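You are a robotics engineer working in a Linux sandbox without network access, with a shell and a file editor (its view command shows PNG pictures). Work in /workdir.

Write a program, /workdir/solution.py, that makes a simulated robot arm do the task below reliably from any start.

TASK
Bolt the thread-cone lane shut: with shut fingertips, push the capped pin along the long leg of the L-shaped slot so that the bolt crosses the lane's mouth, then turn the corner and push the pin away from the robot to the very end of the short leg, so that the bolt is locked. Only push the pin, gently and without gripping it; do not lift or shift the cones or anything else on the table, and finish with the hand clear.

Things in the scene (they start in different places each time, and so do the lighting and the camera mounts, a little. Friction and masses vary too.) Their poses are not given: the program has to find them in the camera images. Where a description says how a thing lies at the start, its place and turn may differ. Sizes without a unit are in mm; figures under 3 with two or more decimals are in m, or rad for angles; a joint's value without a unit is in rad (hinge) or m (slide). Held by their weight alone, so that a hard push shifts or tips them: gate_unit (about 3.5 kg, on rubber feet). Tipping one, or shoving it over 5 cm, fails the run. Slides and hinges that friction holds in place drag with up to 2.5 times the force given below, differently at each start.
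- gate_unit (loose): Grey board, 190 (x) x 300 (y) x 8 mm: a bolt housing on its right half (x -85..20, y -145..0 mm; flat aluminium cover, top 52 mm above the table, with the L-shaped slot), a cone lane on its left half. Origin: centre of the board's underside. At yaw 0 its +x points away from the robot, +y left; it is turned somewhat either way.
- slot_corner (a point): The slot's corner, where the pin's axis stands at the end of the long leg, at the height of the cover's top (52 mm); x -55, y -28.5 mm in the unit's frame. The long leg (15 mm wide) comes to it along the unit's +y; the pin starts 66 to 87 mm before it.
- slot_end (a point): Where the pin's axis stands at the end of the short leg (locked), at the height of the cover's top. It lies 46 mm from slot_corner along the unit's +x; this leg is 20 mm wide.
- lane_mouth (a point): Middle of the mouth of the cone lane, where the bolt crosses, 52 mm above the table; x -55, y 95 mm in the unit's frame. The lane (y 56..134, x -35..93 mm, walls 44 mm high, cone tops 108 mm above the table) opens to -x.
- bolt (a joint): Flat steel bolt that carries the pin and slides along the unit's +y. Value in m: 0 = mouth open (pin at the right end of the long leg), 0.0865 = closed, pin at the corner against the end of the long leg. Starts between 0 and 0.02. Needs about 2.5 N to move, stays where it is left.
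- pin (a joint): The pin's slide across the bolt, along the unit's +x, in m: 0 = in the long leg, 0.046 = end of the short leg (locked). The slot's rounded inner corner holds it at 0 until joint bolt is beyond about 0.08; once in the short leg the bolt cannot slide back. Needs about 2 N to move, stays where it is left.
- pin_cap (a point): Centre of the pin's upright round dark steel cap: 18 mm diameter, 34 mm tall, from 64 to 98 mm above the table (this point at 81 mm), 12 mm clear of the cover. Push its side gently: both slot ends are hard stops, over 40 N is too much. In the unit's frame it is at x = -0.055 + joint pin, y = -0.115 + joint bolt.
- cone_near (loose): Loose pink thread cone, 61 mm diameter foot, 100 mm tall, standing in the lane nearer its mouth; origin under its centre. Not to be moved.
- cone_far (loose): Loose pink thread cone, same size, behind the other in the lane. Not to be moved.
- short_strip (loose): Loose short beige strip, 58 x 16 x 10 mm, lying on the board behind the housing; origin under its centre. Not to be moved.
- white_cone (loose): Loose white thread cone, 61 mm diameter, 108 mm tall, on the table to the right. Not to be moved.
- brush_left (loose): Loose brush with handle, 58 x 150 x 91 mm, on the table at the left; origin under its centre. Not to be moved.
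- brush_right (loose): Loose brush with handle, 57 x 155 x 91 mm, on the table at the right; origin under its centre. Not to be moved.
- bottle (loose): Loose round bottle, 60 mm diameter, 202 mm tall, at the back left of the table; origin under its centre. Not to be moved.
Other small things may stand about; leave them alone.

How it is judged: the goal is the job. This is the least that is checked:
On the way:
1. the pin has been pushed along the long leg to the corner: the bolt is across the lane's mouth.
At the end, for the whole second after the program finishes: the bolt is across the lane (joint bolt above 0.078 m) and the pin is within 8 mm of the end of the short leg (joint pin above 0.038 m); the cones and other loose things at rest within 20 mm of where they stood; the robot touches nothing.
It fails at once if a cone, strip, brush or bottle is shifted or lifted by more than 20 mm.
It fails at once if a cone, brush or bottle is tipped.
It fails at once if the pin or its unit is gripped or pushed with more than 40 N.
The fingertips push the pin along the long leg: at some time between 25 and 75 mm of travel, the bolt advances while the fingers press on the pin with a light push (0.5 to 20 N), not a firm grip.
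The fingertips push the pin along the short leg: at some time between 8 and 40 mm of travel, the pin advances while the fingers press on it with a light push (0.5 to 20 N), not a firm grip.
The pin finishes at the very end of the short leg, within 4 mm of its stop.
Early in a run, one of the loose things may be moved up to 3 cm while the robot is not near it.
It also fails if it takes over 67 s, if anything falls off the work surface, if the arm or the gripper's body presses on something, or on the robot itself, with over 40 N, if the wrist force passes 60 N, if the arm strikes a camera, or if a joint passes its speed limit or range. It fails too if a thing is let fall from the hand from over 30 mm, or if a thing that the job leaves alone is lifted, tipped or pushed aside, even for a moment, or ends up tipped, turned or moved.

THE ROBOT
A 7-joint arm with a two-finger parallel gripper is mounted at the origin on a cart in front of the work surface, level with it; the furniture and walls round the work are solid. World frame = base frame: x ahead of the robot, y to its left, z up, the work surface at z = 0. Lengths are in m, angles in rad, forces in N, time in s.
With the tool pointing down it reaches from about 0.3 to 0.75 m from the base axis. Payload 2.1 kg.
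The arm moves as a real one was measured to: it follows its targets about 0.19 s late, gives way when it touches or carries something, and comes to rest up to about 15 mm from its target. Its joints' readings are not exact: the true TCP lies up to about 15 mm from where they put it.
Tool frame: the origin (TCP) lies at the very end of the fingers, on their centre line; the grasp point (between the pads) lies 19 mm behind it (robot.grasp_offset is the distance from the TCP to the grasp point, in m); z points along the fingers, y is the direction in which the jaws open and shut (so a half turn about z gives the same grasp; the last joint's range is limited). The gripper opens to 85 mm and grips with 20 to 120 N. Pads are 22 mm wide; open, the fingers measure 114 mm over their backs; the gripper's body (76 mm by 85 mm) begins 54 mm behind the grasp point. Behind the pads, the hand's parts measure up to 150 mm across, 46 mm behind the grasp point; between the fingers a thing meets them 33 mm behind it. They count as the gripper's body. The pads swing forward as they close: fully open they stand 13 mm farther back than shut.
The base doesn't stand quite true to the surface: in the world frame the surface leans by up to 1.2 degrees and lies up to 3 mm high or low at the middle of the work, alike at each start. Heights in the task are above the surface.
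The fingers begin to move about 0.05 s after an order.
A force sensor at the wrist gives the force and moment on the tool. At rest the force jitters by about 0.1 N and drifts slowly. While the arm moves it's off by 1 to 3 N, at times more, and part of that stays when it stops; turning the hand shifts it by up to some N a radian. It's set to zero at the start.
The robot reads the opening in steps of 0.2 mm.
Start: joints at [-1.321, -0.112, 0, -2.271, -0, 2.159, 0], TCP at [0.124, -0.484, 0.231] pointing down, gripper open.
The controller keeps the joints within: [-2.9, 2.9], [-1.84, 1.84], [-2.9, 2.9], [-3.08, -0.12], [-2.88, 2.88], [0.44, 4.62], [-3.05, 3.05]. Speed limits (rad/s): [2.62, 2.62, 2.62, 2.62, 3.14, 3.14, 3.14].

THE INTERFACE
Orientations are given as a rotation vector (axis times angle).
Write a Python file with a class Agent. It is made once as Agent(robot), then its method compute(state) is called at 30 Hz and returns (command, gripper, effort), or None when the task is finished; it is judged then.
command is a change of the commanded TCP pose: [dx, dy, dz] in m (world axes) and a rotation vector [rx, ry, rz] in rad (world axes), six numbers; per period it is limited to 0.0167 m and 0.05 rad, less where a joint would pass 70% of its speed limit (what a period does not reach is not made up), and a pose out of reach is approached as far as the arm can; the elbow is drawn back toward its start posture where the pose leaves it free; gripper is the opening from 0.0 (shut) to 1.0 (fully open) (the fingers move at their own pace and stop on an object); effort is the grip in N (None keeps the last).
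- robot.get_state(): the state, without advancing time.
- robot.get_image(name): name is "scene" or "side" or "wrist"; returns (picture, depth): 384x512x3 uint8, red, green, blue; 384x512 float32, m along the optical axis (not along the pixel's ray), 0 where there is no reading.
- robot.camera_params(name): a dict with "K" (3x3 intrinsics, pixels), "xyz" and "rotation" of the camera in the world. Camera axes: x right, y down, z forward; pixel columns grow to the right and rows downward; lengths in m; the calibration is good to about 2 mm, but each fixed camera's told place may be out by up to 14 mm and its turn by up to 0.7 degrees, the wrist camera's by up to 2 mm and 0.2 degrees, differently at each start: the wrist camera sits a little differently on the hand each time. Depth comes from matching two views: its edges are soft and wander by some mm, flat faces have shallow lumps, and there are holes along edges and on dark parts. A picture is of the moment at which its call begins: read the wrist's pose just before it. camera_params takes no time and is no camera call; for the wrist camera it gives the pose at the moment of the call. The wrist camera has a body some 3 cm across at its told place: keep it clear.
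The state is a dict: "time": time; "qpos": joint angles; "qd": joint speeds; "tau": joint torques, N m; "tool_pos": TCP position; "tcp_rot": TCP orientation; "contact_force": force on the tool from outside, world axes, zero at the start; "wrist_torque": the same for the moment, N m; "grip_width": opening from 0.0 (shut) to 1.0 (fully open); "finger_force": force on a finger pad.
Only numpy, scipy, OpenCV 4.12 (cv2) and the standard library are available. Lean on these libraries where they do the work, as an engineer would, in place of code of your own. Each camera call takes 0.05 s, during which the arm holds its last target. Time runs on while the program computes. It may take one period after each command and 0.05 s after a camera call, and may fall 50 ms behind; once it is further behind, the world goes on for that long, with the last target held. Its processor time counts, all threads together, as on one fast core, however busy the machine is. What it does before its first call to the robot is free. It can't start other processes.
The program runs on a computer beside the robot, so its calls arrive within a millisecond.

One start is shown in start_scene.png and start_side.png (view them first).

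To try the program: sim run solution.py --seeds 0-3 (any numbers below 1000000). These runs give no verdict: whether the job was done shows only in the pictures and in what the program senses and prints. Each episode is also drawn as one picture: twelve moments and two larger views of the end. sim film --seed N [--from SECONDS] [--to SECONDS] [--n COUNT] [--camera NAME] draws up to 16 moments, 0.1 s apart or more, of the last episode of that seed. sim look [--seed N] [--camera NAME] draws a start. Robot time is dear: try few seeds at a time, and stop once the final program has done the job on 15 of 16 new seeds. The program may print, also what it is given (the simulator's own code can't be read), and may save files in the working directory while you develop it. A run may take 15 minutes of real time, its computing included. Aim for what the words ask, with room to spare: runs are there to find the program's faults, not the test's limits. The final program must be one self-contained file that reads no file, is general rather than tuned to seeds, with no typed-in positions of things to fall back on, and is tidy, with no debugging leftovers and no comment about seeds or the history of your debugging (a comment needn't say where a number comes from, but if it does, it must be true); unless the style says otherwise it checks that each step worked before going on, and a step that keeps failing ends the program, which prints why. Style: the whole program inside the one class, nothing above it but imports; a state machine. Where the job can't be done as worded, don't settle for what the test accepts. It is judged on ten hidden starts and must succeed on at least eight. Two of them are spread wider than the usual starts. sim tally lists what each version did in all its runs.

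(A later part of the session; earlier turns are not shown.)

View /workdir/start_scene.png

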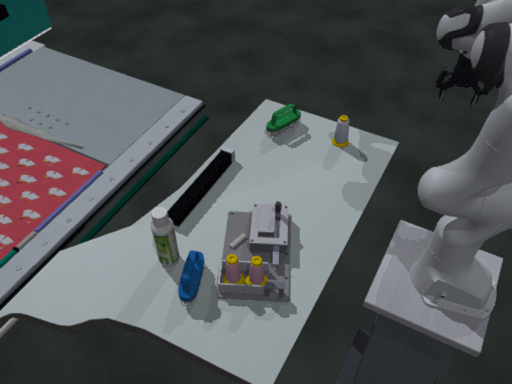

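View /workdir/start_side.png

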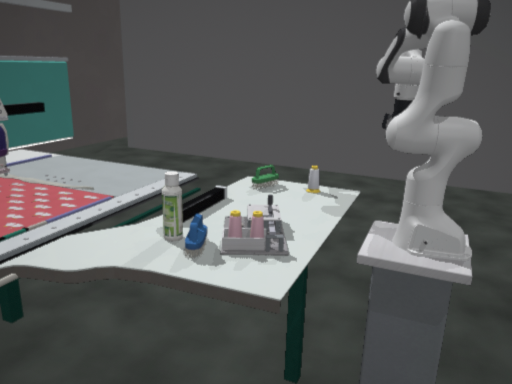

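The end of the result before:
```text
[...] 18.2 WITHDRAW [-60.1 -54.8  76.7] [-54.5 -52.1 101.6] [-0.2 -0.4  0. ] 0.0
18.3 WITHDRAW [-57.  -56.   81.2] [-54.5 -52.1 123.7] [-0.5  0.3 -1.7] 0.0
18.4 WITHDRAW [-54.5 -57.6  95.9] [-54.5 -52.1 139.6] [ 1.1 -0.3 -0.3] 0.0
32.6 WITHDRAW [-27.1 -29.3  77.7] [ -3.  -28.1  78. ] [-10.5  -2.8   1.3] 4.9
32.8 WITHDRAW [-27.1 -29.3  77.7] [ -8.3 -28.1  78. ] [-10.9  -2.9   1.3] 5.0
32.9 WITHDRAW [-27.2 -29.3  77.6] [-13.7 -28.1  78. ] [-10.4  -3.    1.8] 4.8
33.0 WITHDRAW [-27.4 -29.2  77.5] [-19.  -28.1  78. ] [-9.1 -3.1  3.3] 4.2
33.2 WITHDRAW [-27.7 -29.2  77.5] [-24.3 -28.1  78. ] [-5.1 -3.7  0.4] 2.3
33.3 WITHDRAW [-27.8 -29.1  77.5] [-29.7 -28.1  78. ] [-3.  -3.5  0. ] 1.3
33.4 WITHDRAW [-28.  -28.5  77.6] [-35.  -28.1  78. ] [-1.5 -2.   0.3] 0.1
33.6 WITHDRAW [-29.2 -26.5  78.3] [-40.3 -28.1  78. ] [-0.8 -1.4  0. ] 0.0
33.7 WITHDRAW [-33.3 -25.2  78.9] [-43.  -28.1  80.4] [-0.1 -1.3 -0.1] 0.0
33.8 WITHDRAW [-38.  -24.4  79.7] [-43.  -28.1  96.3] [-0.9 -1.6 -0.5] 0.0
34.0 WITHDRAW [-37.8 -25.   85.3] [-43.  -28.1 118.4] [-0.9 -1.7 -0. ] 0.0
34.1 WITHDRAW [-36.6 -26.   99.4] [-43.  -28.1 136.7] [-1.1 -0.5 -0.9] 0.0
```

```bash
cd /workdir; cat solution.py dbg_tail.py > fault.py; cat >> fault.py <<'E'
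Dbg=Agent
class Agent(Dbg):
    cut=[]
    def push(s):
        g=Dbg.push(s)
        for c in g:
            d,goal,_=s.LEGS[s.leg]
            if s.leg=='short' and s.leg not in s.cut and (goal-s.to_unit(s.sensed['tool_pos'])[:2])@d<.038:
                s.cut.append(s.leg); break
            yield c
        return 'WITHDRAW'
E
sed "s/s.leg=='short' and/s.leg=='long' and/" fault.py > fault2.py
sim run fault.py --seeds 9; sim run fault2.py --seeds 10; sed -n 1,235p solution.py
```

```text
seed 9: ran (47.69 s, 0.64 s of it while the program computed)
  peaks (forces smoothed over 0.04 s; joint_speed as a share of its limit): {'wrist_N': 10.22, 'joint_speed': 0.28}
  printed:
       cap SURVEY [ -54.6 -104.9] origin [507.  -92.2   8.7] yaw 9.9 n [-0.005  0.024]
       cap AIM [ -56.  -103.9] origin [507.  -92.2   8.7] yaw 9.9 n [-0.005  0.024]
    16.7 PUSH->WITHDRAW long left -3.5 lat -2.5..0.8 z 75.8..78.9 drag 3.6 fend 9.8 flat 1.5 stop True
       cap SURVEY [-55.1 -28.1] origin [507.1 -92.    8.9] yaw 9.8 n [-0.005  0.023]
       cap AIM [-54.6 -24.5] origin [507.1 -92.    8.9] yaw 9.8 n [-0.005  0.023]
    29.8 PUSH->WITHDRAW short left 18.8 lat -1.0..-0.6 z 77.3..79.2 drag 0.5 fend 3.4 flat 1.6 stop False
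       cap SURVEY [-23.  -28.5] origin [506.1 -90.1   8.9] yaw 9.8 n [-0.001  0.024]
       cap AIM [-21.7 -26.8] origin [506.1 -90.1   8.9] yaw 9.8 n [-0.001  0.024]
    43.0 PUSH->WITHDRAW short left 0.1 lat -1.0..-0.4 z 77.4..78.4 drag 2.7 fend 9.5 flat 1.3 stop True
       cap SURVEY [ -9.4 -28.8] origin [506.1 -89.9   8.9] yaw 9.8 n [-0.001  0.024]
    Locked: the pin is at its stop (0.4 mm by camera).
    46.2 SURVEY->DONE short 
seed 9 drawn, picture: /workdir/pics/film_12_9.png
1 run
seed 10: ran (45.04 s, 0.62 s of it while the program computed)
  peaks (forces smoothed over 0.04 s; joint_speed as a share of its limit): {'wrist_N': 10.14, 'joint_speed': 0.28}
  printed:
       cap SURVEY [-54.9 -97.7] origin [ 535.7 -164.7    7.3] yaw -21.1 n [-0.003  0.027]
       cap AIM [-56.3 -96.5] origin [ 535.7 -164.7    7.3] yaw -21.1 n [-0.003  0.027]
    13.9 PUSH->WITHDRAW long left 18.0 lat -2.1..0.7 z 76.7..78.5 drag 1.6 fend 5.1 flat 1.5 stop False
       cap SURVEY [-55.5 -46.1] origin [ 535.8 -164.5    7.3] yaw -21.0 n [-0.003  0.027]
       cap AIM [-55.6 -43.8] origin [ 535.8 -164.5    7.3] yaw -21.0 n [-0.003  0.027]
    25.1 PUSH->WITHDRAW long left -3.5 lat -1.6..0.4 z 77.5..78.7 drag 1.8 fend 9.4 flat 1.6 stop True
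       cap SURVEY [-55.2 -28.3] origin [ 535.6 -164.4    7.3] yaw -20.8 n [-0.003  0.027]
       cap AIM [-51.8 -25.4] origin [ 535.6 -164.4    7.3] yaw -20.8 n [-0.003  0.027]
    40.3 PUSH->WITHDRAW short left 1.4 lat -0.6..0.4 z 77.3..79.0 drag 4.1 fend 9.5 flat 1.3 stop True
       cap SURVEY [ -8.6 -28.1] origin [ 539.8 -165.1    7.5] yaw -21.2 n [-0.003  0.027]
    Locked: the pin is at its stop (-0.4 mm by camera).
    43.5 SURVEY->DONE short 
seed 10 drawn, picture: /workdir/pics/film_13_10.png
1 run
from collections import deque

import cv2
import numpy as np
from scipy.optimize import least_squares
from scipy.spatial.transform import Rotation
from scipy.special import expit


class Agent:
    """Bolts the cone lane shut by pushing the pin round its L-shaped slot.

    FIND -> SURVEY -> AIM -> LOWER -> PUSH -> WITHDRAW -> SURVEY ... -> DONE

    Each state is a generator that yields one command per period and returns
    the name of the next state. SURVEY measures where the pin stands in the
    slot, which both checks the last push and selects the next one.
    Both legs are pushed with the edges of the shut pads.
    """

    # The gate unit, in its own frame (m).
    COVER = ((-0.085, -0.145), (0.020, 0.0))
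    LANE = ((-0.035, 0.056), (0.093, 0.134))
    COVER_TOP = 0.052
    CAP_TOP = 0.098
    CAP_RADIUS = 0.009
    SLOT_START = np.array([-0.055, -0.115])
    SLOT_CORNER = np.array([-0.055, -0.0285])
    SLOT_END = np.array([-0.009, -0.0285])

    # Per leg: push direction, the pin's goal, and the tool's x axis.
    LEGS = {
        "long": (np.array([0.0, 1.0]), SLOT_CORNER, np.array([0.0, -1.0])),
        "short": (np.array([1.0, 0.0]), SLOT_END, np.array([1.0, 0.0])),
    }

    # Heights of the TCP above the table, and offsets from the cap (m).
    SURVEY_HEIGHT = 0.220
    HOVER_HEIGHT = 0.122
    PUSH_HEIGHT = 0.078
    PAD_HALF_WIDTH = 0.011
    RUN_UP = 0.015
    ARRIVED = 0.003
    END_ZONE = 0.012

    # Speeds (m/s, rad/s) and forces (N).
    TRAVEL_SPEED = 0.25
    TURN_SPEED = 1.0
    LOWER_SPEED = 0.05
    PUSH_SPEED = 0.025
    CREEP_SPEED = 0.012
    BACK_SPEED = 0.04
    TOUCH_FORCE = 1.8
    STOP_FORCE = 9.5
    MAX_FORCE = 16.0
    BUMP_FORCE = 7.0
    SIDE_GIVE = 0.0008  # m per N of load across the push

    DT = 1 / 30
    LAG_PERIODS = 6
    MAX_TRIES = 3
    DEADLINE = 60.0
    TIME_PER_TRY = 11.0

    def __init__(self, robot):
        self.robot = robot
        self.states = {
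            "FIND": self.find,
            "SURVEY": self.survey,
            "AIM": self.aim,
            "LOWER": self.lower,
            "PUSH": self.push,
            "WITHDRAW": self.withdraw,
        }
        self.state = "FIND"
        self.activity = self.find()
        self.sensed = None
        self.forces = deque(maxlen=3)
        self.path = deque(maxlen=self.LAG_PERIODS + 1)
        self.unit_axes = None
        self.unit_origin = None
        self.cap = None
        self.leg = "long"
        self.felt_stop = False
        self.tries = {}

    def compute(self, state):
        self.sensed = state
        self.forces.append(np.array(state["contact_force"]))
        if not self.path:
            self.path.append(self.tool_pose())
        while self.state in self.states:
            try:
                return next(self.activity), 0.0, 20.0
            except StopIteration as finished:
                self.state = finished.value
                if self.state in self.states:
                    self.activity = self.states[self.state]()
        return None

    # ------------------------------------------------------------ states

    def find(self):
        """Locate the unit roughly with the fixed scene camera."""
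        if self.match_unit(self.cloud("scene")[0], np.arange(-80, 81, 4)):
            return "SURVEY"
        yield from self.hold(0.5)
        return self.retry("the scene camera does not show the gate unit", "FIND")

    def survey(self):
        """Measure cover and cap from above, and decide what is left to do."""
        tool_x = self.LEGS[self.leg][2]
        view = np.mean(self.COVER, axis=0) + 0.028 * tool_x
        yield from self.move(view, self.SURVEY_HEIGHT, self.TRAVEL_SPEED)
        yield from self.settle(0.005, 0.6)

        points, eye = self.cloud("wrist")
        yaw = np.degrees(np.arctan2(self.unit_axes[1, 0], self.unit_axes[0, 0]))
        if not (self.match_unit(points, yaw + np.arange(-24, 25, 4))
                and self.fit_cover(points, eye)):
            return self.retry("the wrist camera does not show the cover", "FIND")
        self.cap = self.locate_cap(points, eye)
        if self.cap is None:
            return self.retry("the pin's cap is not seen in the slot", "SURVEY")

        to_corner = self.SLOT_CORNER[1] - self.cap[1]
        to_end = self.SLOT_END[0] - self.cap[0]
        past_corner = self.cap[0] - self.SLOT_CORNER[0] > 2 * self.ARRIVED
        if self.leg == "short" and self.felt_stop and to_end < self.ARRIVED:
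            print(f"Locked: the pin is at its stop ({to_end * 1000:.1f} mm by camera).")
            return "DONE"
        self.leg = "short" if past_corner or to_corner < self.ARRIVED else "long"
        if self.sensed["time"] > self.DEADLINE - self.TIME_PER_TRY:
            return self.fail(f"no time left to push along the {self.leg} leg")
        return "AIM"

    def aim(self):
        """Look at the cap from close by, to cancel the arm's position error."""
        tool_x = self.LEGS[self.leg][2]
        yield from self.move(self.cap + 0.035 * tool_x, self.HOVER_HEIGHT, self.TRAVEL_SPEED)
        yield from self.settle(0.002, 0.8)
        seen = self.locate_cap(*self.cloud("wrist"))
        if seen is None or np.linalg.norm(seen - self.cap) > 0.012:
            return self.retry("the cap is not where the survey put it", "SURVEY")
        self.unit_origin = self.to_world(seen - self.cap, 0.0)
        return self.retry(f"the pin does not reach the end of the {self.leg} leg", "LOWER")

    def lower(self):
        """Bring the shut fingertips down behind the cap."""
        if self.sensed["grip_width"] > 0.05:
            return self.fail("the fingers do not shut")
        direction = self.LEGS[self.leg][0]
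        behind = self.cap - direction * (self.CAP_RADIUS + self.PAD_HALF_WIDTH + self.RUN_UP)
        yield from self.move(behind, self.HOVER_HEIGHT, 0.12)
        yield from self.settle(0.002, 0.8)
        rest = self.force()
        for command in self.move(behind, self.PUSH_HEIGHT, self.LOWER_SPEED):
            if np.linalg.norm(self.force() - rest) > self.BUMP_FORCE:
                yield from self.move(behind, self.HOVER_HEIGHT, self.TRAVEL_SPEED)
                return self.retry("the fingers touch something on the way down", "SURVEY")
            yield command
        yield from self.settle(0.0015, 1.0)
        return "PUSH"

    def push(self):
        """Slide the pin along the leg until its hard stop is felt."""
        direction, goal, _ = self.LEGS[self.leg]
        forward = self.unit_axes[:, :2] @ direction
        finish = self.to_world(
            goal - direction * (self.CAP_RADIUS + self.PAD_HALF_WIDTH), self.PUSH_HEIGHT)
        rest = self.force()
        touching = self.felt_stop = False
        while self.sensed["time"] < self.DEADLINE:
            position, rotation = self.path[-1]
            left = (finish - self.sensed["tool_pos"]) @ forward
            load = rest - self.force()
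            self.felt_stop = left < self.END_ZONE and load @ forward > self.STOP_FORCE
            jammed = np.linalg.norm(load) > self.MAX_FORCE
            overran = left < -self.END_ZONE or (position - finish) @ forward > 0.050
            if self.felt_stop or jammed or overran:
                break
            touching = touching or load @ forward > self.TOUCH_FORCE
            if touching:
                speed = self.PUSH_SPEED if left > self.END_ZONE else self.CREEP_SPEED
                give = -self.SIDE_GIVE * load
            else:
                # Sticking joints pull the run-up off line: slow down until it is corrected.
                off_line = np.linalg.norm(np.cross(position - self.sensed["tool_pos"], forward))
                speed = self.CREEP_SPEED * np.interp(off_line, [0.001, 0.0025], [1.0, 0.25])
                give = 0.0
            yield self.follow(position + forward * speed * self.DT, rotation, forward, give)
        return "WITHDRAW"

    def withdraw(self):
        """Back away until the fingers have left the cap, then rise clear of it."""
        forward = self.unit_axes[:, :2] @ self.LEGS[self.leg][0]
        contact = self.tool_pose()[0]
        while (contact - self.sensed["tool_pos"]) @ forward < 0.004:
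            position, rotation = self.path[-1]
            if (contact - position) @ forward > 0.040:
                return self.fail("the hand does not come away from the pin")
            yield self.follow(position - forward * self.BACK_SPEED * self.DT, rotation, forward)
        yield from self.move(self.to_unit(self.path[-1][0])[:2], self.HOVER_HEIGHT + 0.02, 0.2)
        return "SURVEY"

    def retry(self, problem, next_state):
        """Go on to next_state unless this problem has come up too often."""
        self.tries[problem] = self.tries.get(problem, 0) + 1
        return self.fail(problem) if self.tries[problem] > self.MAX_TRIES else next_state

    @staticmethod
    def fail(reason):
        print(f"Giving up: {reason}.")
        return "FAILED"

    # ------------------------------------------------------------ motion

    def tool_pose(self):
        return np.array(self.sensed["tool_pos"]), Rotation.from_rotvec(self.sensed["tcp_rot"])

    def force(self):
        return np.mean(self.forces, axis=0)

    def follow(self, position, rotation, yielding=np.zeros(3), give=0.0):
        """One step along the path, plus integral correction of the arm's sag.

        The error is taken against the path as it was one lag ago, shifted by
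        `give`. It is left uncorrected along `yielding` and during fast moves.
        """
        last_position, last_rotation = self.path[-1]
        due_position, due_rotation = self.path[0]
        tool_position, tool_rotation = self.tool_pose()
        self.path.append((position, rotation))
        step = position - last_position
        turn = (rotation * last_rotation.inv()).as_rotvec()
```

```bash
cd /workdir; sim run solution.py --seeds 1000-1007
```

```text
seed 1000: ran (38.38 s, 0.52 s of it while the program computed)
  peaks (forces smoothed over 0.04 s; joint_speed as a share of its limit): {'wrist_N': 10.58, 'joint_speed': 0.28}
  printed:
    Locked: the pin is at its stop (0.5 mm by camera).
seed 1001: ran (38.58 s, 0.52 s of it while the program computed)
  peaks (forces smoothed over 0.04 s; joint_speed as a share of its limit): {'wrist_N': 10.16, 'joint_speed': 0.28}
  printed:
    Locked: the pin is at its stop (0.3 mm by camera).
seed 1002: ran (36.88 s, 0.47 s of it while the program computed)
  peaks (forces smoothed over 0.04 s; joint_speed as a share of its limit): {'wrist_N': 10.38, 'joint_speed': 0.28}
  printed:
    Locked: the pin is at its stop (0.4 mm by camera).
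seed 1003: ran (37.58 s, 0.47 s of it while the program computed)
  peaks (forces smoothed over 0.04 s; joint_speed as a share of its limit): {'wrist_N': 10.3, 'joint_speed': 0.28}
  printed:
    Locked: the pin is at its stop (-0.0 mm by camera).
seed 1004: ran (37.66 s, 0.49 s of it while the program computed)
  peaks (forces smoothed over 0.04 s; joint_speed as a share of its limit): {'wrist_N': 10.45, 'joint_speed': 0.28}
  printed:
    Locked: the pin is at its stop (0.3 mm by camera).
seed 1005: ran (37.25 s, 0.48 s of it while the program computed)
  peaks (forces smoothed over 0.04 s; joint_speed as a share of its limit): {'wrist_N': 10.26, 'joint_speed': 0.28}
  printed:
    Locked: the pin is at its stop (-0.3 mm by camera).
seed 1006: ran (36.72 s, 0.55 s of it while the program computed)
  peaks (forces smoothed over 0.04 s; joint_speed as a share of its limit): {'wrist_N': 10.22, 'joint_speed': 0.28}
  printed:
    Locked: the pin is at its stop (0.2 mm by camera).
seed 1007: ran (35.75 s, 0.45 s of it while the program computed)
  peaks (forces smoothed over 0.04 s; joint_speed as a share of its limit): {'wrist_N': 10.35, 'joint_speed': 0.28}
  printed:
    Locked: the pin is at its stop (-0.2 mm by camera).
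seed 1000 drawn, picture: /workdir/pics/film_21_1000.png
seed 1001 drawn, picture: /workdir/pics/film_21_1001.png
seed 1002 drawn, picture: /workdir/pics/film_21_1002.png
seed 1003 drawn, picture: /workdir/pics/film_21_1003.png
seed 1004 drawn, picture: /workdir/pics/film_21_1004.png
seed 1005 drawn, picture: /workdir/pics/film_21_1005.png
seed 1006 drawn, picture: /workdir/pics/film_21_1006.png
seed 1007 drawn, picture: /workdir/pics/film_21_1007.png
8 run
```

```bash
cd /workdir; sim run solution.py --seeds 1008-1015; python3 - <<'E'
import cv2,glob,numpy as np
fs=[glob.glob(f'pics/film_*_{s}.png')[0] for s in range(1000,1016)]
I=[cv2.imread(f) for f in fs]
W=[cv2.resize(i[675:,:600],(480,360),interpolation=cv2.INTER_AREA) for i in I]
cv2.imwrite('v.png',np.vstack([np.hstack(W[k:k+4]) for k in range(0,16,4)]))
S=[cv2.resize(np.hstack([i[40:225,40:260],i[490:675,940:1160]]),None,fx=1.1,fy=1.1) for i in I]
cv2.imwrite('w.png',np.vstack([np.hstack(S[k:k+4]) for k in range(0,16,4)]))
E
```

View /workdir/v.png

View /workdir/w.png

```text
seed 1008: ran (37.76 s, 0.56 s of it while the program computed)
  peaks (forces smoothed over 0.04 s; joint_speed as a share of its limit): {'wrist_N': 10.38, 'joint_speed': 0.28}
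  printed:
    Locked: the pin is at its stop (-0.0 mm by camera).
seed 1009: ran (38.12 s, 0.45 s of it while the program computed)
  peaks (forces smoothed over 0.04 s; joint_speed as a share of its limit): {'wrist_N': 10.54, 'joint_speed': 0.28}
  printed:
    Locked: the pin is at its stop (0.4 mm by camera).
seed 1010: ran (38.0 s, 0.53 s of it while the program computed)
  peaks (forces smoothed over 0.04 s; joint_speed as a share of its limit): {'wrist_N': 9.99, 'joint_speed': 0.28}
  printed:
    Locked: the pin is at its stop (-0.4 mm by camera).
seed 1011: ran (37.24 s, 0.47 s of it while the program computed)
  peaks (forces smoothed over 0.04 s; joint_speed as a share of its limit): {'wrist_N': 10.59, 'joint_speed': 0.28}
  printed:
    Locked: the pin is at its stop (0.0 mm by camera).
seed 1012: ran (37.83 s, 0.46 s of it while the program computed)
  peaks (forces smoothed over 0.04 s; joint_speed as a share of its limit): {'wrist_N': 10.49, 'joint_speed': 0.28}
  printed:
    Locked: the pin is at its stop (0.2 mm by camera).
seed 1013: ran (36.43 s, 0.46 s of it while the program computed)
  peaks (forces smoothed over 0.04 s; joint_speed as a share of its limit): {'wrist_N': 9.86, 'joint_speed': 0.27}
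  printed:
    Locked: the pin is at its stop (-0.4 mm by camera).
seed 1014: ran (37.81 s, 0.47 s of it while the program computed)
  peaks (forces smoothed over 0.04 s; joint_speed as a share of its limit): {'wrist_N': 10.25, 'joint_speed': 0.28}
  printed:
    Locked: the pin is at its stop (0.1 mm by camera).
seed 1015: ran (36.1 s, 0.53 s of it while the program computed)
  peaks (forces smoothed over 0.04 s; joint_speed as a share of its limit): {'wrist_N': 9.9, 'joint_speed': 0.28}
  printed:
    Locked: the pin is at its stop (-0.1 mm by camera).
seed 1008 drawn, picture: /workdir/pics/film_29_1008.png
seed 1009 drawn, picture: /workdir/pics/film_29_1009.png
seed 1010 drawn, picture: /workdir/pics/film_29_1010.png
seed 1011 drawn, picture: /workdir/pics/film_29_1011.png
seed 1012 drawn, picture: /workdir/pics/film_29_1012.png
seed 1013 drawn, picture: /workdir/pics/film_29_1013.png
seed 1014 drawn, picture: /workdir/pics/film_29_1014.png
seed 1015 drawn, picture: /workdir/pics/film_29_1015.png
8 run
```

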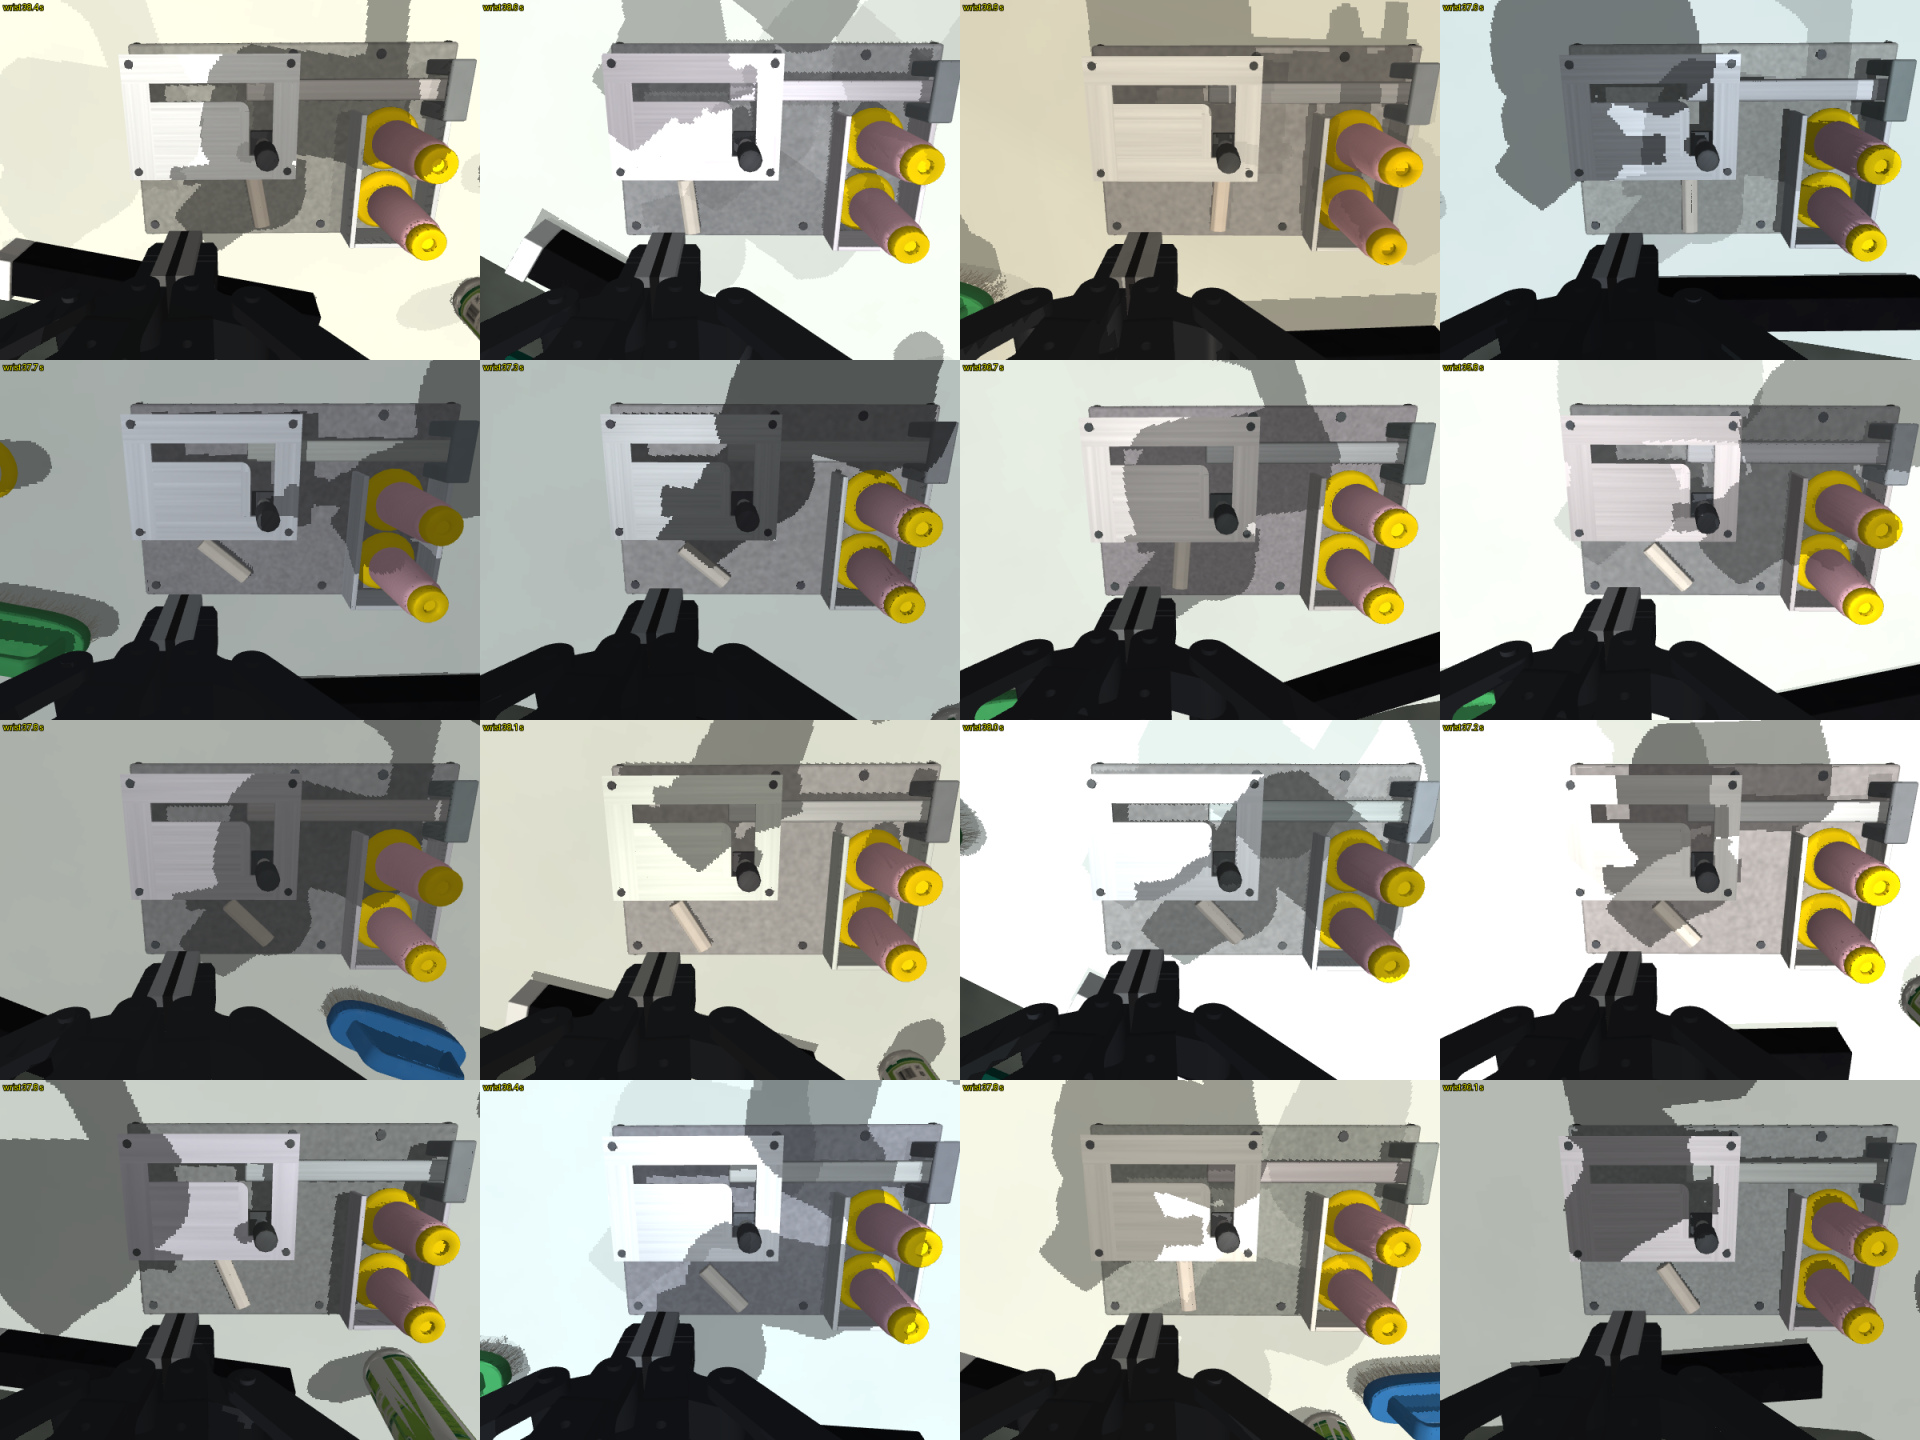

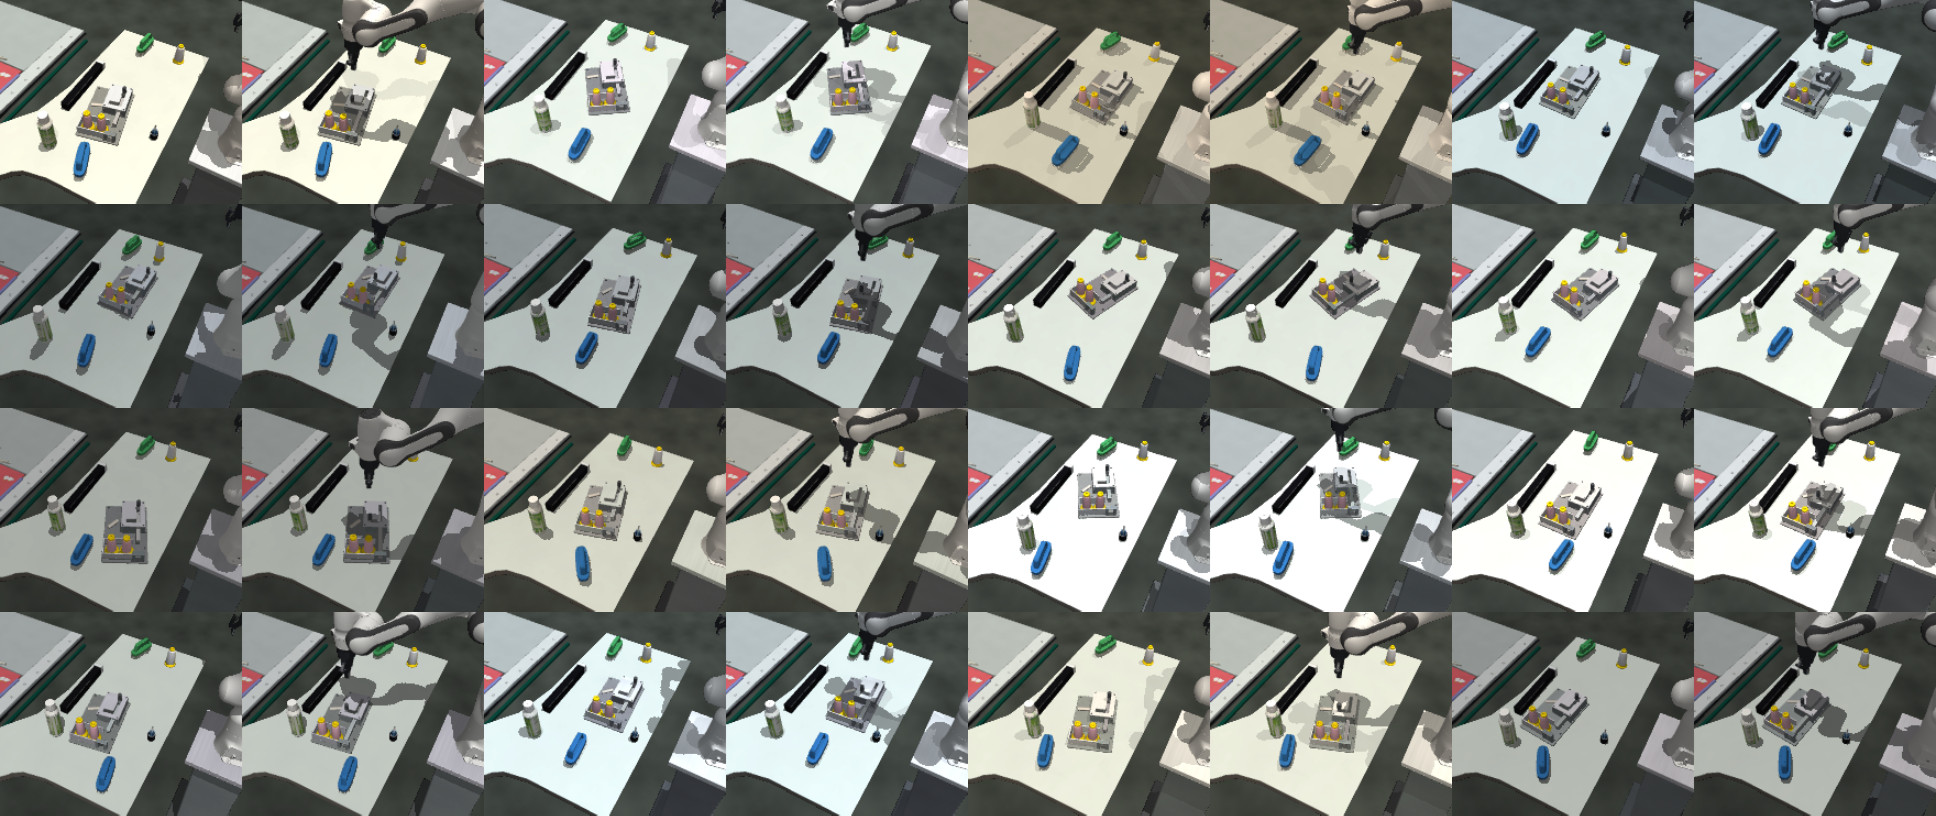

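```bash
cd /workdir; sim tally; rm -rf d __pycache__ dbg*.py fault*.py explore.py off.py v*.py v.png w.png; ls
```

```text
version 1, explore.py: 1 runs, on seeds 1; peak wrist force 2 N, highest fall 0 mm, largest shift of a thing to be left alone 0 mm
version 2, dbg.py: 2 runs, on seeds 1-2; peak wrist force 13 N, highest fall 0 mm, largest shift of a thing to be left alone 0 mm
version 3, dbg.py: 4 runs, on seeds 3-6; peak wrist force 12 N, highest fall 0 mm, largest shift of a thing to be left alone 0 mm
version 4, dbg.py: 4 runs, on seeds 5-8; peak wrist force 10 N, highest fall 0 mm, largest shift of a thing to be left alone 0 mm
version 5, fault.py: 1 runs, on seeds 9; peak wrist force 10 N, highest fall 0 mm, largest shift of a thing to be left alone 0 mm
version 6, fault2.py: 1 runs, on seeds 10; peak wrist force 10 N, highest fall 0 mm, largest shift of a thing to be left alone 0 mm
version 7, solution.py as it stands: 16 runs, on seeds 1000-1015; peak wrist force 11 N, highest fall 0 mm, largest shift of a thing to be left alone 0 mm
pics
solution.py
start_scene.png
start_side.png
```

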